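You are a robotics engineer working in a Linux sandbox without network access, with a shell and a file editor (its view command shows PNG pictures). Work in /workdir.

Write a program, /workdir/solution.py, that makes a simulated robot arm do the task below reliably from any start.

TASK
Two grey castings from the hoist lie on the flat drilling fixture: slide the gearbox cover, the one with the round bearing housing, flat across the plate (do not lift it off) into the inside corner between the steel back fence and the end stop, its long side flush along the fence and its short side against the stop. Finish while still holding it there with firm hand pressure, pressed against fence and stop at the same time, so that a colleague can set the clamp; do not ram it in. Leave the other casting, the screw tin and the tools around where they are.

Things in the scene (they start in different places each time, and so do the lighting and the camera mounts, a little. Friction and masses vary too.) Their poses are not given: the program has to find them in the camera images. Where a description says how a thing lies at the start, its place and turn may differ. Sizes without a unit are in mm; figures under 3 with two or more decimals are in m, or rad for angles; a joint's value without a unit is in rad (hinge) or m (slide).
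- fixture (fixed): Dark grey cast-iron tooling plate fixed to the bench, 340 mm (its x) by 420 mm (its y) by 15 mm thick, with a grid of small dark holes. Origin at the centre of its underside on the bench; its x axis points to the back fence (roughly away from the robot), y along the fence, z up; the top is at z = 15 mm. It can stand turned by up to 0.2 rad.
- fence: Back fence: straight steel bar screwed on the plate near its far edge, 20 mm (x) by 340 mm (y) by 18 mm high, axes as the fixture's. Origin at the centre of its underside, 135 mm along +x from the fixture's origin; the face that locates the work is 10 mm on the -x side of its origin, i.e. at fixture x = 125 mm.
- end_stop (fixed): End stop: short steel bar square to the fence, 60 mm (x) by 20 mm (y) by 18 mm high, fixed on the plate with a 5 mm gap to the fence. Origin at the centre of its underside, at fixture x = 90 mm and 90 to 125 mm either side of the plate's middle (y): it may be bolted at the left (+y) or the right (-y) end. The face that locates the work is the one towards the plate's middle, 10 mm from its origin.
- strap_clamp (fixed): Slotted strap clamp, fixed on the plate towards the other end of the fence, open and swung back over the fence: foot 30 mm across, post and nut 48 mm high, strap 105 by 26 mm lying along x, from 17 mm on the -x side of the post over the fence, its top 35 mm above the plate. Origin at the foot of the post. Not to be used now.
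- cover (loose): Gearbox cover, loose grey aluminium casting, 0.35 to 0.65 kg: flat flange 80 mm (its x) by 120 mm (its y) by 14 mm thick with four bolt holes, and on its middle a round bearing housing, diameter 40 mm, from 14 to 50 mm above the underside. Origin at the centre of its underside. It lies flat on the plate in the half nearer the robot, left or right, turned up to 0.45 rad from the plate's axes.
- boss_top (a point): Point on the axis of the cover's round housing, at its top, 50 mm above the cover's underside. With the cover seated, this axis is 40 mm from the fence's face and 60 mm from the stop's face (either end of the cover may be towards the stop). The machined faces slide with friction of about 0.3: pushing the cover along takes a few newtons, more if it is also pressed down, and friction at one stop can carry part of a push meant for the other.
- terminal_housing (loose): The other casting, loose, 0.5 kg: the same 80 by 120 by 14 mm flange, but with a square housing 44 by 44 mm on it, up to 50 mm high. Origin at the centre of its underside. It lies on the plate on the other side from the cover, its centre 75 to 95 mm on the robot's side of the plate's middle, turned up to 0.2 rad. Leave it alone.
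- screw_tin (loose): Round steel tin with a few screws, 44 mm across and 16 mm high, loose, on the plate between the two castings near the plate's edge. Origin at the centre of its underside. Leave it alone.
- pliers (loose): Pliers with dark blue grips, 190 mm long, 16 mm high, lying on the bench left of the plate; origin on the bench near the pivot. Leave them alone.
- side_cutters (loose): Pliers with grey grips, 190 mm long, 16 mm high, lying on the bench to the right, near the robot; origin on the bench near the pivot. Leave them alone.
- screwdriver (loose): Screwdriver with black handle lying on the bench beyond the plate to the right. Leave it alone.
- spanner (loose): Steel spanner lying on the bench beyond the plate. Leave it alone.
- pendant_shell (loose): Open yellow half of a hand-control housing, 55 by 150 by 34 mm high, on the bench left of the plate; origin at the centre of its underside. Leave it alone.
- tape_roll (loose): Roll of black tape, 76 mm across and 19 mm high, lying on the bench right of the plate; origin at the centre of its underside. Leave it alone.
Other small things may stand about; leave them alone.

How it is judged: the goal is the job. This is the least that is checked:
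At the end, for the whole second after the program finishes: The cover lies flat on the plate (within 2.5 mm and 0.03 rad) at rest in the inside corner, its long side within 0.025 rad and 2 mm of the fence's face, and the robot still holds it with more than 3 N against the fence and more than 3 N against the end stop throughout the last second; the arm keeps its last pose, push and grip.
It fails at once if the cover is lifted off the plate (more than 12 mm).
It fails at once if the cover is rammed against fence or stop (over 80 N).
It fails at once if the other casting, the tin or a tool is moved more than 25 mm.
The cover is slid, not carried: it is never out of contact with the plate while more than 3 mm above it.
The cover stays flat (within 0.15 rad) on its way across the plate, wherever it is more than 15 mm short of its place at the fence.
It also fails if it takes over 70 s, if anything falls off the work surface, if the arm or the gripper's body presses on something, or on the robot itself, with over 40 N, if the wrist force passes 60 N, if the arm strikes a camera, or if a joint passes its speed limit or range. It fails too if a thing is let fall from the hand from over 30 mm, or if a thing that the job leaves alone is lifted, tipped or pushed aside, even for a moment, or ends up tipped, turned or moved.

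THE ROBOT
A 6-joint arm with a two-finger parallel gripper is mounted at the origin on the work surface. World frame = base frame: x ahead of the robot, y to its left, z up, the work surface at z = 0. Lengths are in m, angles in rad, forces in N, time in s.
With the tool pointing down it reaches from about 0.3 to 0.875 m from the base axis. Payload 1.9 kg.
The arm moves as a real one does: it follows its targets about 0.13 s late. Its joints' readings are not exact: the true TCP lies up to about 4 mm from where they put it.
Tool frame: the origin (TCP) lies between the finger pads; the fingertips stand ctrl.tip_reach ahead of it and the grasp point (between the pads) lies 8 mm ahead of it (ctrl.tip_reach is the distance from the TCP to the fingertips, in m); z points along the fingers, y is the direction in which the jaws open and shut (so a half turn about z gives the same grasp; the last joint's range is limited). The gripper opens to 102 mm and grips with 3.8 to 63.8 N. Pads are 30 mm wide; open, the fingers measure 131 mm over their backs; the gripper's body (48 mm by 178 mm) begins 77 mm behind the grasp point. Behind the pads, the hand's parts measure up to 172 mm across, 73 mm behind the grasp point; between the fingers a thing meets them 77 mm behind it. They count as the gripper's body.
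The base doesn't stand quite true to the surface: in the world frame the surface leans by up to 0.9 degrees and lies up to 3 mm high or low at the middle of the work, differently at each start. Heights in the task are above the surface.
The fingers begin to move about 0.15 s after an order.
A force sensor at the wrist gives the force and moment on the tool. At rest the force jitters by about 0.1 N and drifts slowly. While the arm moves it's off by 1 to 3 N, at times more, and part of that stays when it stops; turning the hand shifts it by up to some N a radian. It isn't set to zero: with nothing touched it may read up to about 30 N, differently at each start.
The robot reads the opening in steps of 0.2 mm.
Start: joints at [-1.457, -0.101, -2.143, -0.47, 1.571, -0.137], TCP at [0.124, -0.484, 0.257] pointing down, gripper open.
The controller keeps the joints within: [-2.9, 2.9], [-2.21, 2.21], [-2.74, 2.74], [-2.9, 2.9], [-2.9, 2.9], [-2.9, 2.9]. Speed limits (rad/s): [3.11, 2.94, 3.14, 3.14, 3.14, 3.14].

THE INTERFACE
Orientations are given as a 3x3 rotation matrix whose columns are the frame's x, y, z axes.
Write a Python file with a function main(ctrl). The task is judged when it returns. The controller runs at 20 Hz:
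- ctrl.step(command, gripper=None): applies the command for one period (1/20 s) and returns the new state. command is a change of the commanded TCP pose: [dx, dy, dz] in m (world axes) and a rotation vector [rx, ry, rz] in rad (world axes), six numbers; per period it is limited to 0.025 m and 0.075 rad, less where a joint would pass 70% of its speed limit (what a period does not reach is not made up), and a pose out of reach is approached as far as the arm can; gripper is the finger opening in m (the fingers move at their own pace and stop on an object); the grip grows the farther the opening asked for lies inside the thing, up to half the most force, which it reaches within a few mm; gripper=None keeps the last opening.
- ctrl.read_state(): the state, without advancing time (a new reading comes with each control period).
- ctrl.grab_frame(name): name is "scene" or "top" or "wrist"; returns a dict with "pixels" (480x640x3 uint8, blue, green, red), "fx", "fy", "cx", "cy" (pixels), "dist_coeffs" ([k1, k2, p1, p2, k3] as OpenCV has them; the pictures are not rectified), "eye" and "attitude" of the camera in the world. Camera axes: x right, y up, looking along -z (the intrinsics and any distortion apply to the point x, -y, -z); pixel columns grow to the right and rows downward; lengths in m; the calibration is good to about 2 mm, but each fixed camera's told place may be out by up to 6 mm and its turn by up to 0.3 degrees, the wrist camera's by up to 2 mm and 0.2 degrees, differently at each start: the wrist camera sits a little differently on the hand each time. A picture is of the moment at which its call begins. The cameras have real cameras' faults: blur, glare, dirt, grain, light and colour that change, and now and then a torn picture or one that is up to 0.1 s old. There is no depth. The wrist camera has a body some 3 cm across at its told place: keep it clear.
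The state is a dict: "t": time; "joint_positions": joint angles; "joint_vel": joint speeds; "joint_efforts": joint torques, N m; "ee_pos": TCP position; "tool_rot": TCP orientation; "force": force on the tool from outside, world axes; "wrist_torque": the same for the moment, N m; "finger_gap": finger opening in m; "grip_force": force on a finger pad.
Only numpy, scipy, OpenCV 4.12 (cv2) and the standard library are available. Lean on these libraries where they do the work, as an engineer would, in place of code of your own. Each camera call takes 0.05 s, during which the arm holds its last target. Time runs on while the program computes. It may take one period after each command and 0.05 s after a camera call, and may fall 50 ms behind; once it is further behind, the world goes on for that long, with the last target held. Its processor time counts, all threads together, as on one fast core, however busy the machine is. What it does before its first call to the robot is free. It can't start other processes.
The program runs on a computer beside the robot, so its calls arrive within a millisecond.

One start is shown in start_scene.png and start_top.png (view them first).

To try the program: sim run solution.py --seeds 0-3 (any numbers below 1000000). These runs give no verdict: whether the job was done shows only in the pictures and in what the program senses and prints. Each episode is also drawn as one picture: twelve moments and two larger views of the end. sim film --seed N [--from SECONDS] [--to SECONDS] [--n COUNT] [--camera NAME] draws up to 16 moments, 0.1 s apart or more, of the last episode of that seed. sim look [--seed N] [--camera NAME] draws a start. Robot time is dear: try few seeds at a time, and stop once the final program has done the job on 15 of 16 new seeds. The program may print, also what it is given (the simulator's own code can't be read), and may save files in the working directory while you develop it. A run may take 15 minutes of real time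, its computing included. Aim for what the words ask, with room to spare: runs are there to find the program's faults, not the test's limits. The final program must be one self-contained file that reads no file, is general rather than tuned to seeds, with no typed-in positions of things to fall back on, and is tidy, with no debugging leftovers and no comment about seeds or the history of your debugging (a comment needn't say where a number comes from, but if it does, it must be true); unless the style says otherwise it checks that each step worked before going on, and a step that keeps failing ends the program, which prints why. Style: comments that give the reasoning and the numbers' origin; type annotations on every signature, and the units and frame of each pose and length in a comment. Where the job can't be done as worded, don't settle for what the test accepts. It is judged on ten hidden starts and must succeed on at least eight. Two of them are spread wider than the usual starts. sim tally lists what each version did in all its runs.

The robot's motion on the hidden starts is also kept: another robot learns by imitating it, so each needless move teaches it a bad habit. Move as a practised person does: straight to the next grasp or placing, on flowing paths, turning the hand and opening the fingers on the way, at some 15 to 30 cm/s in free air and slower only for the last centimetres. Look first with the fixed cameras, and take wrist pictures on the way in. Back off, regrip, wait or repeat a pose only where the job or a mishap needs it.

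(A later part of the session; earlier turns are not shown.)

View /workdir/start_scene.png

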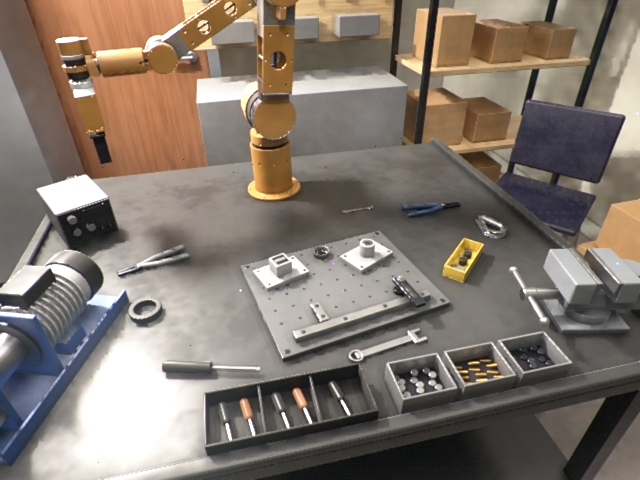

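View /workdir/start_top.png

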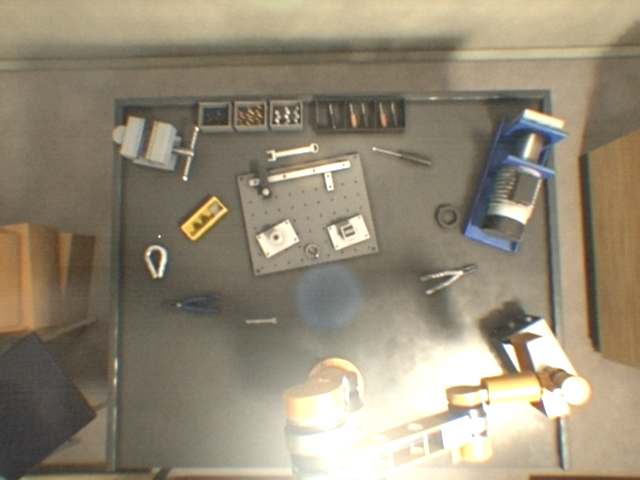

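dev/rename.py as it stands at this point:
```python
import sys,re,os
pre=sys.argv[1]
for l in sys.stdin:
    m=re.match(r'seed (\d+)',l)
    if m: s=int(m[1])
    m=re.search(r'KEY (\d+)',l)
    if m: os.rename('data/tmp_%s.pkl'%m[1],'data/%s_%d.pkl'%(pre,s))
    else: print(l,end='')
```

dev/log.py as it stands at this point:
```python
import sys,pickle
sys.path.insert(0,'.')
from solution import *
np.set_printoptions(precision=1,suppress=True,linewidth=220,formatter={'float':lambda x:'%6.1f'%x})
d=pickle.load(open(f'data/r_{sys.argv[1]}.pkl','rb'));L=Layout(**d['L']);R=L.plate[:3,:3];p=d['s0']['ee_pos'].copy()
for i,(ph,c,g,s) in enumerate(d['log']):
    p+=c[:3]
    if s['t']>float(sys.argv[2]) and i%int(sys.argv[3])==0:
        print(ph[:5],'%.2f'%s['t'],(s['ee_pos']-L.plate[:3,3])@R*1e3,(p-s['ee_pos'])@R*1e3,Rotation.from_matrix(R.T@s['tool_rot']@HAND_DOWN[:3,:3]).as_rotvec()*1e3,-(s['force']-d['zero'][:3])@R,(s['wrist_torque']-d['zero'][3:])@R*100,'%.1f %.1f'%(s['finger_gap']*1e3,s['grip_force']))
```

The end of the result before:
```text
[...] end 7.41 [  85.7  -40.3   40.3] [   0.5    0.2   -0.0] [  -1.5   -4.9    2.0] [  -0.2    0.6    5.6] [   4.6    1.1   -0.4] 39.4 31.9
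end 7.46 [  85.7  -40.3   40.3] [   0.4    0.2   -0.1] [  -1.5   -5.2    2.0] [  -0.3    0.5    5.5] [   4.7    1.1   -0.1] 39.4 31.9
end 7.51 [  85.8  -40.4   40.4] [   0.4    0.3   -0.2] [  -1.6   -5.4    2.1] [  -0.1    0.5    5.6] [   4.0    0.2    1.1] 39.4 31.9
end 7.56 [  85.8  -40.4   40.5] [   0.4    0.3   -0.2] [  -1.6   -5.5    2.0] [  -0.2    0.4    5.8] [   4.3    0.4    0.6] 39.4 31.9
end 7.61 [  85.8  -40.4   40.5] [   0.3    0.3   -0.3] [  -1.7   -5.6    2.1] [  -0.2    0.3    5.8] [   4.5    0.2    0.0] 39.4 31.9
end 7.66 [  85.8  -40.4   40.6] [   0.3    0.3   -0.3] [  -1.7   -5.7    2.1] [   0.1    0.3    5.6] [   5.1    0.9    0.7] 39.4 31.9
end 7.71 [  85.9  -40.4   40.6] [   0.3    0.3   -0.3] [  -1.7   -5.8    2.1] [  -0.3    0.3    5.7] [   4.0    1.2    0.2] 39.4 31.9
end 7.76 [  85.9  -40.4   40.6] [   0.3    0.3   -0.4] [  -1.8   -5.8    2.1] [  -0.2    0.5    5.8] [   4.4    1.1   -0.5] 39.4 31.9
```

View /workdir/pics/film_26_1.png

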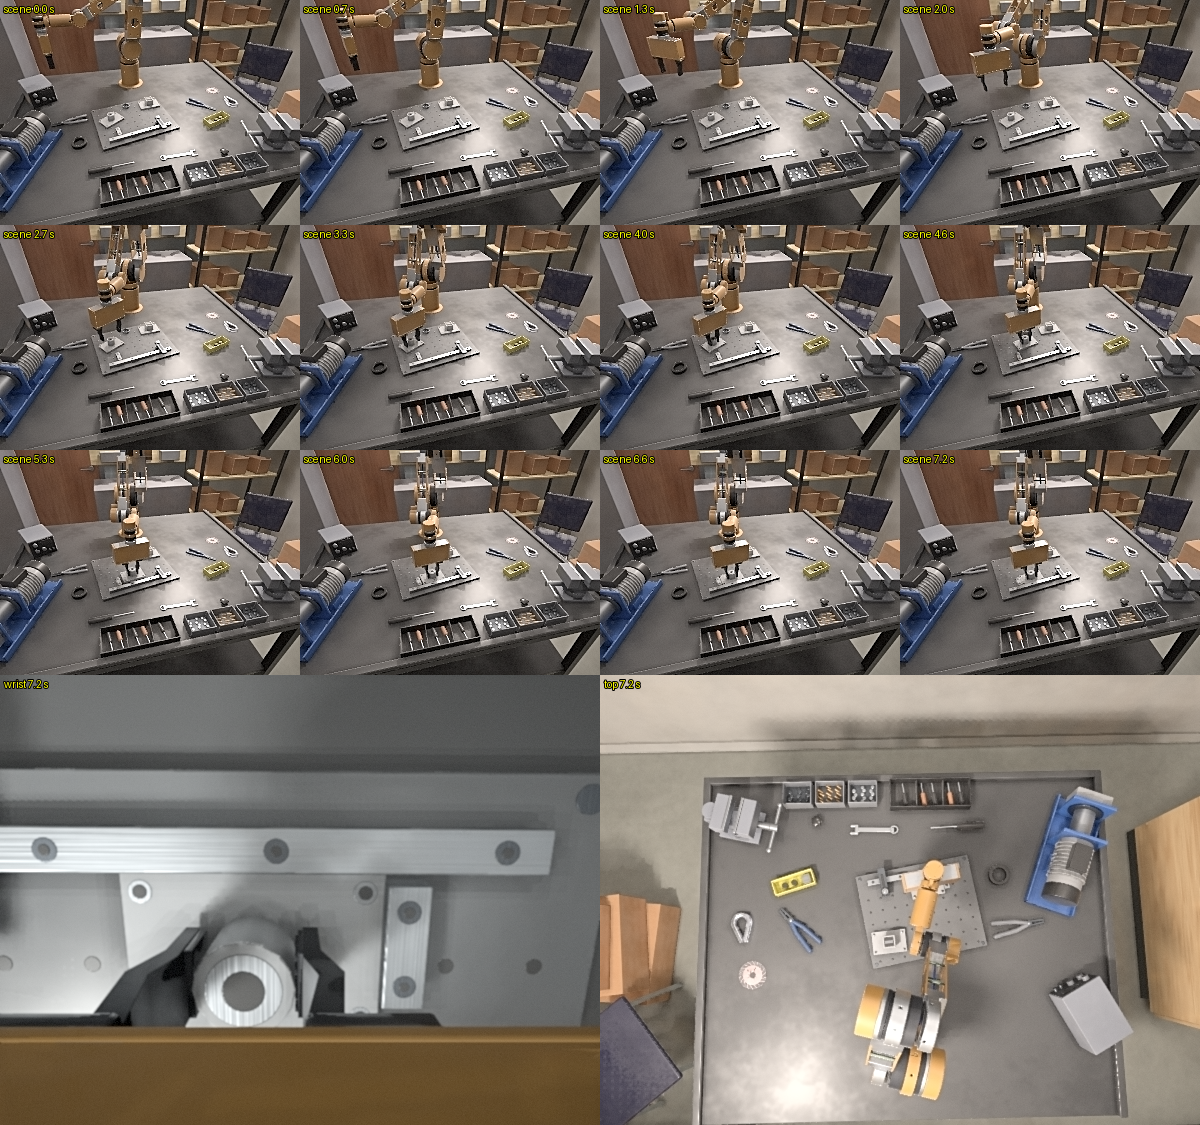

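```bash
cd /workdir; cat > dev/ident.py <<'E'

ENTRY_GAP=.005
def press_home(arm,layout):
    A=layout.plate[:3,:3]; w=np.array([14,14,10.])
    for i in range(110):
        p,m=arm.load(layout)
        v=np.clip((0.00015 if np.all(p[:2]<7) else 0.00005)*(w-p),-.002,.002)*layout.inward
        if i>10 and abs(w-p).max()<1: break
        arm.go(moved(arm.target,PERIOD*np.r_[A@v,0,0,0]))
    print('hold',arm.state['t'])
    for i in range(40): arm.go(arm.target)
    for ax in (0,1,2,5):
        for sg in (1,-1):
            d=np.zeros(6); d[ax]=sg*(.0002 if ax<3 else .002); p0=np.r_[arm.load(layout)]
            arm.go(moved(arm.target,np.r_[A@(d[:3]*layout.inward),A@d[3:]]))
            for i in range(9): arm.go(arm.target)
            print(ax,sg,round(arm.state['t'],2),(np.r_[arm.load(layout)]-p0).round(2))
    return p
E
cat solution.py dev/ident.py dev/tail.py > dev/logged.py; sim run dev/logged.py --seeds 1 | python3 dev/rename.py r; python3 dev/log.py 1 5.4 2
```

```text
seed 1: ran (19.41 s, 0.16 s of it while the program computed)
  peaks (forces smoothed over 0.04 s; joint_speed as a share of its limit): {'wrist_N': 28.14, 'joint_speed': 0.29}
  printed:
    DBG [1.17 0.9  1.03 0.27 1.89 0.53] DBG sight [1.14 1.  ] [ 3.7 -3.3 -1.6  9.9 11.  -0.6] [ -24.  -117.2  396.9] [0.5 0.2]
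    DBG sight [1.2  1.15] [ 3.8 -3.9 -1.9 -0.7 16.4 -2.2] [ -24.8 -117.9  391.6] [ 0.3 -0.4]
    DBG sight [1.3  1.05] [ 4.3 -4.8 -1.5 -0.9 14.7 -6.3] [ -25.3 -117.9  391.1] [ 0.2 -0.5]
    hold 10.9583
    0 1 13.46 [ 2.69  1.33  2.6  -0.01]
    0 -1 13.96 [-0.48 -0.35 -1.8   0.  ]
    1 1 14.46 [ 0.29  0.94  0.35 -0.02]
    1 -1 14.96 [-0.13 -0.02  0.05 -0.  ]
    2 1 15.46 [ 0.07 -0.1   0.16  0.  ]
    2 -1 15.96 [0.15 0.09 0.02 0.  ]
    5 1 16.46 [-0.25 -0.23 -0.3  -0.13]
    5 -1 16.96 [-0.05 -0.06  0.01  0.1 ]
    Holding the cover: 9 N towards the fence, 8 N towards the stop, 17 N down.
    T 16.9583
    after 1s [11.8  9.9 17.6] 0.061 seat [ 85.  -39.4] tool [ 86.2 -39.3   3.1]
seed 1 drawn, picture: /workdir/pics/film_28_1.png
1 run
slide 5.41 [  75.2  -33.3   39.8] [   4.6   -1.1   -1.2] [  -2.2   -4.1   -0.0] [   3.2   -0.5   -6.7] [   3.7   67.9   -1.0] 39.4 31.9
press 5.51 [  79.2  -34.7   39.8] [   0.9    0.2   -1.2] [  -2.2   -4.1   -0.1] [   2.6   -0.7   -7.3] [   3.8   65.7   -0.4] 39.4 31.9
press 5.61 [  80.3  -35.2   39.8] [  -0.1    0.4   -1.2] [  -2.0   -4.0   -0.1] [   3.0   -1.2   -6.9] [   5.5   68.3   -0.9] 39.4 31.9
press 5.71 [  80.5  -35.3   39.8] [  -0.1    0.3   -1.3] [  -1.9   -3.7   -0.1] [   2.9   -1.1   -6.0] [   4.9   64.0   -2.4] 39.4 31.9
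press 5.81 [  80.8  -35.3   39.8] [  -0.2    0.2   -1.3] [  -1.9   -3.7   -0.1] [   3.1   -1.1   -6.4] [   6.3   66.8   -1.9] 39.4 31.9
press 5.91 [  81.0  -35.5   39.8] [  -0.3    0.2   -1.4] [  -2.0   -3.9   -0.2] [   3.2   -1.3   -6.7] [   7.6   67.7   -1.2] 39.4 31.9
press 6.01 [  81.3  -35.6   39.8] [  -0.3    0.0   -1.4] [  -2.0   -4.0   -0.1] [   3.3   -1.3   -7.1] [   9.0   70.5   -1.7] 39.4 31.9
press 6.11 [  81.5  -35.7   39.8] [  -0.4   -0.0   -1.4] [  -2.0   -4.1   -0.1] [   3.3   -1.4   -7.5] [  10.1   72.8   -1.2] 39.4 31.9
press 6.21 [  81.7  -35.8   39.8] [  -0.5   -0.1   -1.5] [  -2.1   -4.2    0.1] [   3.5   -1.4   -7.9] [  12.0   74.6   -0.5] 39.4 31.9
press 6.31 [  82.0  -35.9   39.8] [  -0.6   -0.2   -1.5] [  -2.1   -4.4    0.3] [   3.6   -1.4   -8.0] [  13.5   76.7   -1.5] 39.4 31.9
press 6.41 [  82.2  -36.0   39.8] [  -0.6   -0.3   -1.6] [  -2.2   -4.5    0.5] [   3.8   -1.5   -8.3] [  14.1   77.8   -1.1] 39.4 31.9
press 6.51 [  82.4  -36.1   39.8] [  -0.7   -0.3   -1.6] [  -2.2   -4.5    0.6] [   3.6   -1.4   -8.4] [  14.7   79.6   -0.5] 39.4 31.9
press 6.61 [  82.6  -36.2   39.8] [  -0.7   -0.5   -1.6] [  -2.2   -4.5    0.8] [   3.7   -1.6   -8.4] [  15.9   79.8   -0.8] 39.4 31.9
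press 6.71 [  82.8  -36.3   39.8] [  -0.8   -0.6   -1.6] [  -2.2   -4.6    1.0] [   3.9   -1.5   -8.9] [  16.6   81.9   -1.0] 39.4 31.9
press 6.81 [  83.0  -36.4   39.8] [  -0.8   -0.6   -1.6] [  -2.1   -4.7    1.1] [   3.3   -2.0   -8.4] [  21.9   75.4   -0.3] 39.4 31.9
press 6.91 [  83.2  -36.5   39.8] [  -0.9   -0.7   -1.7] [  -1.9   -4.9    1.2] [   3.2   -2.2   -8.6] [  26.3   71.1   -0.2] 39.4 31.9
press 7.01 [  83.4  -36.6   39.8] [  -0.9   -0.7   -1.7] [  -1.9   -5.1    1.2] [   3.0   -2.2   -8.8] [  28.8   70.4   -0.9] 39.4 31.9
press 7.11 [  83.6  -36.8   39.8] [  -0.9   -0.7   -1.7] [  -1.8   -5.1    1.3] [   2.9   -2.7   -8.9] [  30.1   70.3   -1.4] 39.4 31.9
press 7.21 [  83.8  -36.9   39.8] [  -1.0   -0.8   -1.7] [  -1.8   -5.2    1.3] [   3.1   -2.3   -8.8] [  31.0   69.6   -0.9] 39.4 31.9
press 7.31 [  84.0  -37.1   39.8] [  -1.0   -0.8   -1.7] [  -1.8   -5.2    1.3] [   3.0   -2.5   -9.2] [  31.8   69.0   -1.3] 39.4 31.9
press 7.41 [  84.1  -37.3   39.8] [  -1.0   -0.8   -1.7] [  -1.8   -5.3    1.3] [   3.0   -2.4   -9.2] [  33.9   68.8   -2.2] 39.4 31.9
press 7.51 [  84.3  -37.4   39.8] [  -1.0   -0.8   -1.8] [  -1.8   -5.3    1.4] [   3.2   -2.5   -9.3] [  34.1   67.6   -0.7] 39.4 31.9
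press 7.61 [  84.5  -37.6   39.8] [  -1.0   -0.8   -1.8] [  -1.7   -5.3    1.3] [   3.1   -2.8   -9.1] [  35.4   67.5   -1.7] 39.4 31.9
press 7.71 [  84.7  -37.8   39.8] [  -1.1   -0.8   -1.8] [  -1.7   -5.5    1.3] [   2.8   -2.8   -9.3] [  35.5   68.2   -1.5] 39.4 31.9
press 7.81 [  84.9  -37.9   39.8] [  -1.1   -0.8   -1.8] [  -1.7   -5.5    1.3] [   2.8   -2.8   -9.4] [  36.7   67.8   -1.3] 39.4 31.9
press 7.91 [  85.1  -38.1   39.8] [  -1.1   -0.8   -1.8] [  -1.8   -5.5    1.4] [   2.8   -2.7   -9.4] [  36.4   68.5   -1.1] 39.4 31.9
press 8.01 [  85.2  -38.3   39.8] [  -1.1   -0.8   -1.8] [  -1.8   -5.6    1.4] [   2.9   -2.8   -9.6] [  37.1   68.2   -1.2] 39.4 31.9
press 8.11 [  85.4  -38.4   39.8] [  -1.1   -0.8   -1.8] [  -1.8   -5.6    1.4] [   2.8   -2.7   -9.5] [  38.8   68.0   -1.9] 39.4 31.9
press 8.21 [  85.6  -38.6   39.8] [  -1.1   -0.8   -1.8] [  -1.7   -5.5    1.4] [   2.9   -2.9   -9.4] [  39.1   68.5   -1.3] 39.4 31.9
press 8.31 [  85.7  -38.8   39.8] [  -1.1   -0.8   -1.9] [  -1.8   -5.6    1.4] [   3.0   -3.0   -9.8] [  38.9   68.1   -1.0] 39.4 31.9
press 8.41 [  85.9  -38.9   39.8] [  -1.1   -0.8   -1.8] [  -1.7   -5.6    1.4] [   2.8   -2.8   -9.7] [  39.2   67.5   -1.0] 39.4 31.9
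press 8.51 [  86.1  -39.1   39.8] [  -1.1   -0.8   -1.8] [  -1.8   -5.6    1.3] [   2.9   -2.7   -9.8] [  39.5   68.6   -1.1] 39.4 31.9
press 8.61 [  86.2  -39.2   39.8] [  -1.1   -0.9   -1.8] [  -1.7   -5.5    1.7] [   6.5   -4.6  -13.6] [  71.5  140.1    6.0] 39.4 31.9
press 8.71 [  86.2  -39.2   39.8] [  -1.0   -0.9   -1.7] [  -1.6   -5.3    2.0] [   7.9   -5.1  -14.7] [  84.9  167.1   13.1] 39.4 31.9
press 8.81 [  86.2  -39.3   39.8] [  -1.0   -0.9   -1.7] [  -1.5   -5.2    2.1] [   8.6   -5.9  -15.6] [  94.5  183.1   14.6] 39.4 31.9
press 8.91 [  86.3  -39.3   39.8] [  -1.0   -1.0   -1.7] [  -1.5   -5.1    2.2] [   9.4   -6.1  -16.1] [ 101.0  195.4   14.5] 39.4 31.9
press 9.01 [  86.3  -39.3   39.8] [  -1.0   -1.0   -1.7] [  -1.5   -5.0    2.2] [  10.0   -6.5  -17.0] [ 107.8  208.1   14.7] 39.4 31.9
press 9.11 [  86.3  -39.3   39.8] [  -1.0   -1.1   -1.6] [  -1.3   -5.0    2.2] [  10.5   -6.6  -17.8] [ 112.6  221.0   13.4] 39.4 31.9
press 9.21 [  86.3  -39.3   39.8] [  -1.0   -1.1   -1.6] [  -1.4   -4.9    2.3] [  11.1   -7.1  -18.5] [ 118.9  229.4   14.2] 39.4 31.9
press 9.31 [  86.3  -39.3   39.8] [  -0.9   -1.1   -1.5] [  -1.3   -4.9    2.3] [  11.5   -7.5  -19.1] [ 124.9  238.9   14.4] 39.4 31.9
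press 9.41 [  86.3  -39.3   39.8] [  -0.9   -1.1   -1.5] [  -1.2   -4.8    2.3] [  12.0   -7.8  -20.0] [ 129.8  249.7   14.3] 39.4 31.9
press 9.51 [  86.3  -39.3   39.8] [  -0.9   -1.2   -1.4] [  -1.2   -4.8    2.3] [  12.6   -8.0  -20.5] [ 135.1  259.0   13.3] 39.4 31.9
press 9.61 [  86.3  -39.3   39.8] [  -0.9   -1.2   -1.4] [  -1.1   -4.8    2.3] [  12.9   -8.3  -21.3] [ 140.7  267.8   13.0] 39.4 31.9
press 9.71 [  86.3  -39.3   39.8] [  -0.9   -1.2   -1.3] [  -1.1   -4.7    2.4] [  13.3   -8.5  -21.9] [ 145.1  275.6   14.3] 39.4 31.9
press 9.81 [  86.3  -39.3   39.8] [  -0.9   -1.3   -1.3] [  -1.0   -4.6    2.4] [  13.6   -8.7  -22.6] [ 149.1  282.1   12.4] 39.4 31.9
press 9.91 [  86.3  -39.3   39.8] [  -0.9   -1.3   -1.2] [  -0.9   -4.6    2.5] [  13.4   -8.6  -22.2] [ 147.2  277.1   13.5] 39.4 31.9
press 10.01 [  86.3  -39.3   39.8] [  -0.9   -1.3   -1.2] [  -0.8   -4.6    2.4] [  12.1   -8.3  -20.5] [ 137.6  251.6   12.5] 39.4 31.9
press 10.11 [  86.3  -39.3   39.8] [  -0.9   -1.3   -1.1] [  -0.7   -4.4    2.4] [  11.7   -8.3  -20.0] [ 134.4  238.4   12.0] 39.4 31.9
press 10.21 [  86.3  -39.3   39.8] [  -0.9   -1.4   -1.1] [  -0.6   -4.4    2.4] [  11.0   -8.2  -19.2] [ 130.4  227.7   12.5] 39.4 31.9
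press 10.31 [  86.3  -39.3   39.8] [  -0.9   -1.4   -1.0] [  -0.5   -4.3    2.4] [  10.6   -8.1  -18.5] [ 129.0  219.8   12.2] 39.4 31.9
press 10.41 [  86.3  -39.3   39.8] [  -0.8   -1.4   -1.0] [  -0.4   -4.2    2.5] [  10.2   -8.1  -18.1] [ 127.5  213.4   11.5] 39.4 31.9
press 10.51 [  86.2  -39.3   39.8] [  -0.8   -1.5   -0.9] [  -0.3   -4.1    2.4] [   9.9   -8.0  -17.8] [ 125.9  209.0   12.2] 39.4 31.9
press 10.61 [  86.3  -39.3   39.8] [  -0.8   -1.5   -0.9] [  -0.3   -4.1    2.5] [   9.8   -8.1  -17.4] [ 125.2  205.5   12.6] 39.4 31.9
press 10.71 [  86.3  -39.3   39.8] [  -0.8   -1.5   -0.9] [  -0.2   -4.1    2.5] [   9.6   -8.1  -17.1] [ 125.8  202.0   11.5] 39.4 31.9
press 10.81 [  86.3  -39.3   39.8] [  -0.8   -1.5   -0.8] [  -0.1   -3.9    2.5] [   9.7   -8.1  -16.9] [ 126.3  200.5   11.2] 39.4 31.9
press 10.91 [  86.3  -39.3   39.8] [  -0.7   -1.6   -0.8] [  -0.1   -3.8    2.6] [   9.4   -8.1  -16.8] [ 126.0  198.8   11.7] 39.4 31.9
press 11.01 [  86.3  -39.3   39.8] [  -0.7   -1.6   -0.8] [   0.0   -3.8    2.5] [   9.6   -8.2  -16.5] [ 126.6  198.0   11.1] 39.4 31.9
press 11.11 [  86.2  -39.3   39.7] [  -0.7   -1.6   -0.7] [   0.1   -3.6    2.5] [   9.3   -8.3  -16.6] [ 126.3  197.7   11.2] 39.4 31.9
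press 11.21 [  86.3  -39.3   39.8] [  -0.7   -1.6   -0.8] [   0.0   -3.7    2.6] [   9.5   -8.2  -16.7] [ 126.5  198.2   11.1] 39.4 31.9
press 11.31 [  86.3  -39.3   39.8] [  -0.7   -1.6   -0.8] [   0.1   -3.7    2.5] [   9.5   -8.3  -16.5] [ 126.6  198.9   11.1] 39.4 31.9
press 11.41 [  86.3  -39.3   39.8] [  -0.7   -1.6   -0.8] [   0.1   -3.7    2.5] [   9.4   -8.2  -16.4] [ 127.8  199.0   10.4] 39.4 31.9
press 11.51 [  86.3  -39.3   39.8] [  -0.7   -1.6   -0.8] [   0.1   -3.6    2.5] [   9.4   -8.2  -16.5] [ 127.2  198.5   10.7] 39.4 31.9
press 11.61 [  86.3  -39.3   39.8] [  -0.7   -1.6   -0.8] [   0.1   -3.7    2.6] [   9.6   -8.3  -16.6] [ 126.0  199.2   11.0] 39.4 31.9
press 11.71 [  86.3  -39.3   39.8] [  -0.7   -1.6   -0.8] [   0.0   -3.7    2.5] [   9.4   -8.3  -16.6] [ 127.2  198.8   10.8] 39.4 31.9
press 11.81 [  86.3  -39.3   39.8] [  -0.7   -1.6   -0.8] [   0.1   -3.7    2.5] [   9.6   -8.3  -16.5] [ 126.5  198.7   10.9] 39.4 31.9
press 11.91 [  86.3  -39.3   39.8] [  -0.7   -1.6   -0.8] [   0.1   -3.7    2.5] [   9.4   -8.3  -16.6] [ 126.7  198.6   11.4] 39.4 31.9
press 12.01 [  86.3  -39.3   39.8] [  -0.7   -1.6   -0.8] [   0.0   -3.7    2.6] [   9.5   -8.1  -16.7] [ 126.3  199.0   11.7] 39.4 31.9
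press 12.11 [  86.3  -39.3   39.8] [  -0.7   -1.6   -0.8] [   0.0   -3.7    2.5] [   9.6   -8.1  -16.6] [ 126.9  199.1   11.6] 39.4 31.9
press 12.21 [  86.3  -39.3   39.8] [  -0.8   -1.6   -0.8] [   0.0   -3.8    2.6] [   9.6   -8.4  -16.6] [ 126.4  199.5   11.5] 39.4 31.9
press 12.31 [  86.3  -39.3   39.8] [  -0.7   -1.6   -0.8] [   0.0   -3.7    2.6] [   9.5   -8.3  -16.5] [ 126.3  198.9   11.0] 39.4 31.9
press 12.41 [  86.3  -39.3   39.8] [  -0.8   -1.6   -0.8] [   0.1   -3.7    2.6] [   9.6   -8.2  -16.6] [ 126.3  198.2   11.4] 39.4 31.9
press 12.51 [  86.3  -39.3   39.8] [  -0.7   -1.6   -0.8] [   0.1   -3.7    2.5] [   9.4   -8.2  -16.6] [ 127.0  198.5   10.8] 39.4 31.9
press 12.61 [  86.3  -39.3   39.8] [  -0.7   -1.6   -0.8] [   0.1   -3.7    2.5] [   9.4   -8.3  -16.6] [ 126.6  199.3   11.3] 39.4 31.9
press 12.71 [  86.3  -39.3   39.8] [  -0.7   -1.6   -0.8] [   0.1   -3.7    2.5] [   9.4   -8.1  -16.8] [ 126.9  199.5   10.5] 39.4 31.9
press 12.81 [  86.3  -39.3   39.8] [  -0.7   -1.6   -0.8] [   0.0   -3.7    2.6] [   9.5   -8.3  -16.6] [ 126.9  198.5   11.7] 39.4 31.9
press 12.91 [  86.3  -39.3   39.8] [  -0.7   -1.6   -0.8] [   0.1   -3.7    2.5] [   9.5   -8.2  -16.5] [ 127.1  198.3   11.0] 39.4 31.9
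press 13.01 [  86.3  -39.3   39.8] [  -0.5   -1.6   -0.8] [   0.1   -3.7    2.5] [   9.6   -8.2  -16.6] [ 126.7  199.3   11.0] 39.4 31.9
press 13.11 [  86.3  -39.3   39.8] [  -0.5   -1.6   -0.8] [   0.1   -3.5    2.5] [  11.7   -9.3  -18.7] [ 146.1  243.8   11.0] 39.4 31.9
press 13.21 [  86.3  -39.3   39.8] [  -0.5   -1.6   -0.8] [   0.2   -3.4    2.5] [  12.3   -9.4  -19.3] [ 150.0  253.4   11.1] 39.4 31.9
press 13.31 [  86.3  -39.3   39.8] [  -0.5   -1.6   -0.8] [   0.2   -3.5    2.5] [  12.2   -9.4  -19.3] [ 150.3  254.5   11.7] 39.4 31.9
press 13.41 [  86.3  -39.3   39.8] [  -0.5   -1.6   -0.8] [   0.2   -3.4    2.5] [  12.4   -9.4  -19.1] [ 150.5  255.5   11.7] 39.4 31.9
press 13.51 [  86.3  -39.3   39.8] [  -0.7   -1.6   -0.8] [   0.1   -3.5    2.5] [  12.4   -9.5  -19.4] [ 150.8  254.6   12.1] 39.4 31.9
press 13.61 [  86.3  -39.3   39.8] [  -0.7   -1.6   -0.8] [   0.1   -3.4    2.6] [  11.7   -9.2  -18.2] [ 145.6  246.5   11.7] 39.4 31.9
press 13.71 [  86.3  -39.3   39.8] [  -0.7   -1.6   -0.8] [   0.2   -3.4    2.5] [  11.6   -9.1  -17.5] [ 144.2  240.6   11.0] 39.4 31.9
press 13.81 [  86.3  -39.3   39.8] [  -0.7   -1.6   -0.8] [   0.2   -3.4    2.5] [  11.6   -9.1  -17.4] [ 144.3  239.8   11.3] 39.4 31.9
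press 13.91 [  86.3  -39.3   39.8] [  -0.7   -1.6   -0.8] [   0.2   -3.4    2.6] [  11.5   -9.0  -17.5] [ 144.3  240.5   11.7] 39.4 31.9
press 14.01 [  86.3  -39.3   39.8] [  -0.7   -1.8   -0.8] [   0.1   -3.5    2.6] [  11.5   -9.2  -17.4] [ 144.3  240.7   11.5] 39.4 31.9
press 14.11 [  86.2  -39.3   39.7] [  -0.7   -1.8   -0.7] [   0.3   -3.4    2.7] [  11.7   -9.6  -17.8] [ 152.8  242.8   10.3] 39.4 31.9
press 14.21 [  86.3  -39.3   39.8] [  -0.7   -1.7   -0.8] [   0.4   -3.5    2.6] [  12.0  -10.1  -18.0] [ 160.1  249.1    9.9] 39.4 31.9
press 14.31 [  86.3  -39.3   39.8] [  -0.7   -1.8   -0.8] [   0.4   -3.5    2.7] [  11.8  -10.1  -18.1] [ 159.5  247.8    8.6] 39.4 31.9
press 14.41 [  86.3  -39.3   39.8] [  -0.8   -1.8   -0.8] [   0.4   -3.6    2.7] [  12.0  -10.1  -17.8] [ 159.8  248.6    9.4] 39.4 31.9
press 14.51 [  86.3  -39.3   39.8] [  -0.8   -1.6   -0.8] [   0.4   -3.6    2.7] [  11.8  -10.2  -18.0] [ 159.4  248.4    9.7] 39.4 31.9
press 14.61 [  86.3  -39.3   39.8] [  -0.8   -1.6   -0.8] [   0.4   -3.6    2.7] [  12.1  -10.1  -18.1] [ 160.4  247.6   10.0] 39.4 31.9
press 14.71 [  86.2  -39.3   39.8] [  -0.7   -1.6   -0.7] [   0.5   -3.5    2.7] [  11.9  -10.0  -17.9] [ 159.5  248.1    9.8] 39.4 31.9
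press 14.81 [  86.3  -39.3   39.8] [  -0.7   -1.6   -0.8] [   0.4   -3.6    2.7] [  11.9  -10.0  -17.8] [ 159.7  248.0    9.5] 39.4 31.9
press 14.91 [  86.3  -39.3   39.8] [  -0.8   -1.6   -0.8] [   0.4   -3.6    2.7] [  12.0  -10.0  -18.0] [ 160.0  247.7    9.5] 39.4 31.9
press 15.01 [  86.3  -39.3   39.8] [  -0.7   -1.6   -1.0] [   0.5   -3.5    2.7] [  11.9  -10.0  -17.9] [ 159.9  248.7    9.8] 39.4 31.9
press 15.11 [  86.3  -39.3   39.8] [  -0.7   -1.6   -1.0] [   0.5   -3.5    2.7] [  11.9  -10.0  -17.8] [ 159.4  248.1   10.0] 39.4 31.9
press 15.21 [  86.3  -39.3   39.8] [  -0.7   -1.6   -1.0] [   0.5   -3.5    2.7] [  12.0  -10.0  -17.9] [ 159.8  248.9    9.9] 39.4 31.9
press 15.31 [  86.3  -39.3   39.8] [  -0.8   -1.6   -1.0] [   0.4   -3.6    2.7] [  11.8  -10.1  -17.9] [ 159.3  248.9    9.3] 39.4 31.9
press 15.41 [  86.3  -39.3   39.8] [  -0.7   -1.5   -1.0] [   0.4   -3.6    2.7] [  11.9  -10.0  -17.9] [ 159.9  247.7    9.2] 39.4 31.9
press 15.51 [  86.3  -39.3   39.8] [  -0.7   -1.6   -0.8] [   0.4   -3.5    2.7] [  11.9  -10.2  -18.0] [ 159.9  247.3   10.1] 39.4 31.9
press 15.61 [  86.3  -39.3   39.8] [  -0.7   -1.6   -0.8] [   0.4   -3.5    2.7] [  11.8  -10.1  -18.0] [ 159.1  248.5   10.7] 39.4 31.9
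press 15.71 [  86.3  -39.3   39.8] [  -0.7   -1.6   -0.8] [   0.5   -3.6    2.7] [  12.0  -10.2  -17.9] [ 160.3  248.2   10.2] 39.4 31.9
press 15.81 [  86.3  -39.3   39.8] [  -0.8   -1.5   -0.8] [   0.4   -3.6    2.7] [  11.8  -10.2  -18.0] [ 159.9  247.9    9.1] 39.4 31.9
press 15.91 [  86.3  -39.3   39.8] [  -0.7   -1.6   -0.8] [   0.5   -3.5    2.7] [  11.9  -10.3  -17.9] [ 159.7  248.3    9.9] 39.4 31.9
press 16.01 [  86.3  -39.3   39.8] [  -0.7   -1.6   -0.8] [   0.4   -3.5    2.7] [  11.9  -10.0  -18.0] [ 159.8  248.4    9.4] 39.4 31.9
press 16.11 [  86.3  -39.3   39.8] [  -0.7   -1.6   -0.8] [   0.4   -3.6    3.5] [  11.9   -9.7  -17.8] [ 159.4  245.4    1.9] 39.4 31.9
press 16.21 [  86.3  -39.3   39.8] [  -0.7   -1.6   -0.8] [   0.4   -3.5    3.8] [  11.8   -9.8  -17.7] [ 157.8  243.9   -2.9] 39.4 31.9
press 16.31 [  86.3  -39.3   39.8] [  -0.7   -1.5   -0.8] [   0.4   -3.5    3.9] [  11.8   -9.9  -17.8] [ 158.0  243.8   -4.4] 39.4 31.9
press 16.41 [  86.3  -39.3   39.8] [  -0.7   -1.6   -0.8] [   0.4   -3.5    3.9] [  11.8   -9.9  -17.9] [ 157.7  243.8   -4.1] 39.4 31.9
press 16.51 [  86.3  -39.3   39.8] [  -0.7   -1.5   -0.8] [   0.4   -3.6    3.9] [  11.7   -9.8  -17.8] [ 158.2  244.1   -4.3] 39.4 31.9
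press 16.61 [  86.3  -39.3   39.7] [  -0.7   -1.6   -0.7] [   0.4   -3.5    3.6] [  11.8   -9.9  -17.8] [ 156.6  245.3    1.5] 39.4 31.9
press 16.71 [  86.3  -39.3   39.8] [  -0.7   -1.6   -0.8] [   0.5   -3.5    3.2] [  11.8   -9.9  -17.6] [ 157.6  245.6    4.1] 39.4 31.9
press 16.81 [  86.3  -39.3   39.8] [  -0.7   -1.6   -0.8] [   0.4   -3.5    3.1] [  11.8  -10.0  -17.9] [ 156.6  245.8    5.4] 39.4 31.9
press 16.91 [  86.3  -39.3   39.8] [  -0.8   -1.6   -0.8] [   0.4   -3.6    3.1] [  11.9   -9.8  -17.7] [ 156.8  246.1    6.2] 39.4 31.9
end 17.01 [  86.3  -39.3   39.8] [  -0.8   -1.5   -0.8] [   0.4   -3.6    3.1] [  11.9   -9.8  -17.8] [ 156.4  244.5    5.7] 39.4 31.9
end 17.11 [  86.2  -39.3   39.8] [  -0.7   -1.6   -0.8] [   0.5   -3.5    3.1] [  11.9   -9.8  -17.9] [ 155.9  245.1    5.9] 39.4 31.9
end 17.21 [  86.3  -39.3   39.8] [  -0.7   -1.6   -0.8] [   0.4   -3.5    3.1] [  11.9  -10.0  -17.9] [ 156.6  245.1    5.9] 39.4 31.9
end 17.31 [  86.3  -39.4   39.8] [  -0.7   -1.5   -0.8] [   0.4   -3.6    3.0] [  11.8   -9.9  -17.7] [ 157.3  244.5    5.9] 39.4 31.9
end 17.41 [  86.3  -39.3   39.8] [  -0.7   -1.6   -0.8] [   0.4   -3.5    3.1] [  11.9   -9.9  -17.6] [ 156.5  245.3    6.0] 39.4 31.9
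end 17.51 [  86.3  -39.3   39.8] [  -0.7   -1.6   -0.8] [   0.4   -3.5    3.1] [  11.8   -9.9  -17.6] [ 157.1  245.5    5.6] 39.4 31.9
end 17.61 [  86.3  -39.3   39.8] [  -0.7   -1.5   -0.8] [   0.4   -3.5    3.0] [  11.9   -9.9  -17.8] [ 156.3  245.8    5.9] 39.4 31.9
end 17.71 [  86.3  -39.3   39.8] [  -0.7   -1.6   -0.8] [   0.4   -3.5    3.1] [  11.9   -9.8  -17.7] [ 155.8  245.9    5.8] 39.4 31.9
end 17.81 [  86.3  -39.3   39.8] [  -0.7   -1.5   -0.8] [   0.4   -3.5    3.1] [  11.8   -9.8  -17.9] [ 156.6  245.1    5.4] 39.4 31.9
end 17.91 [  86.3  -39.3   39.8] [  -0.8   -1.6   -0.8] [   0.4   -3.6    3.1] [  11.7   -9.8  -17.9] [ 157.1  245.5    5.8] 39.4 31.9
```

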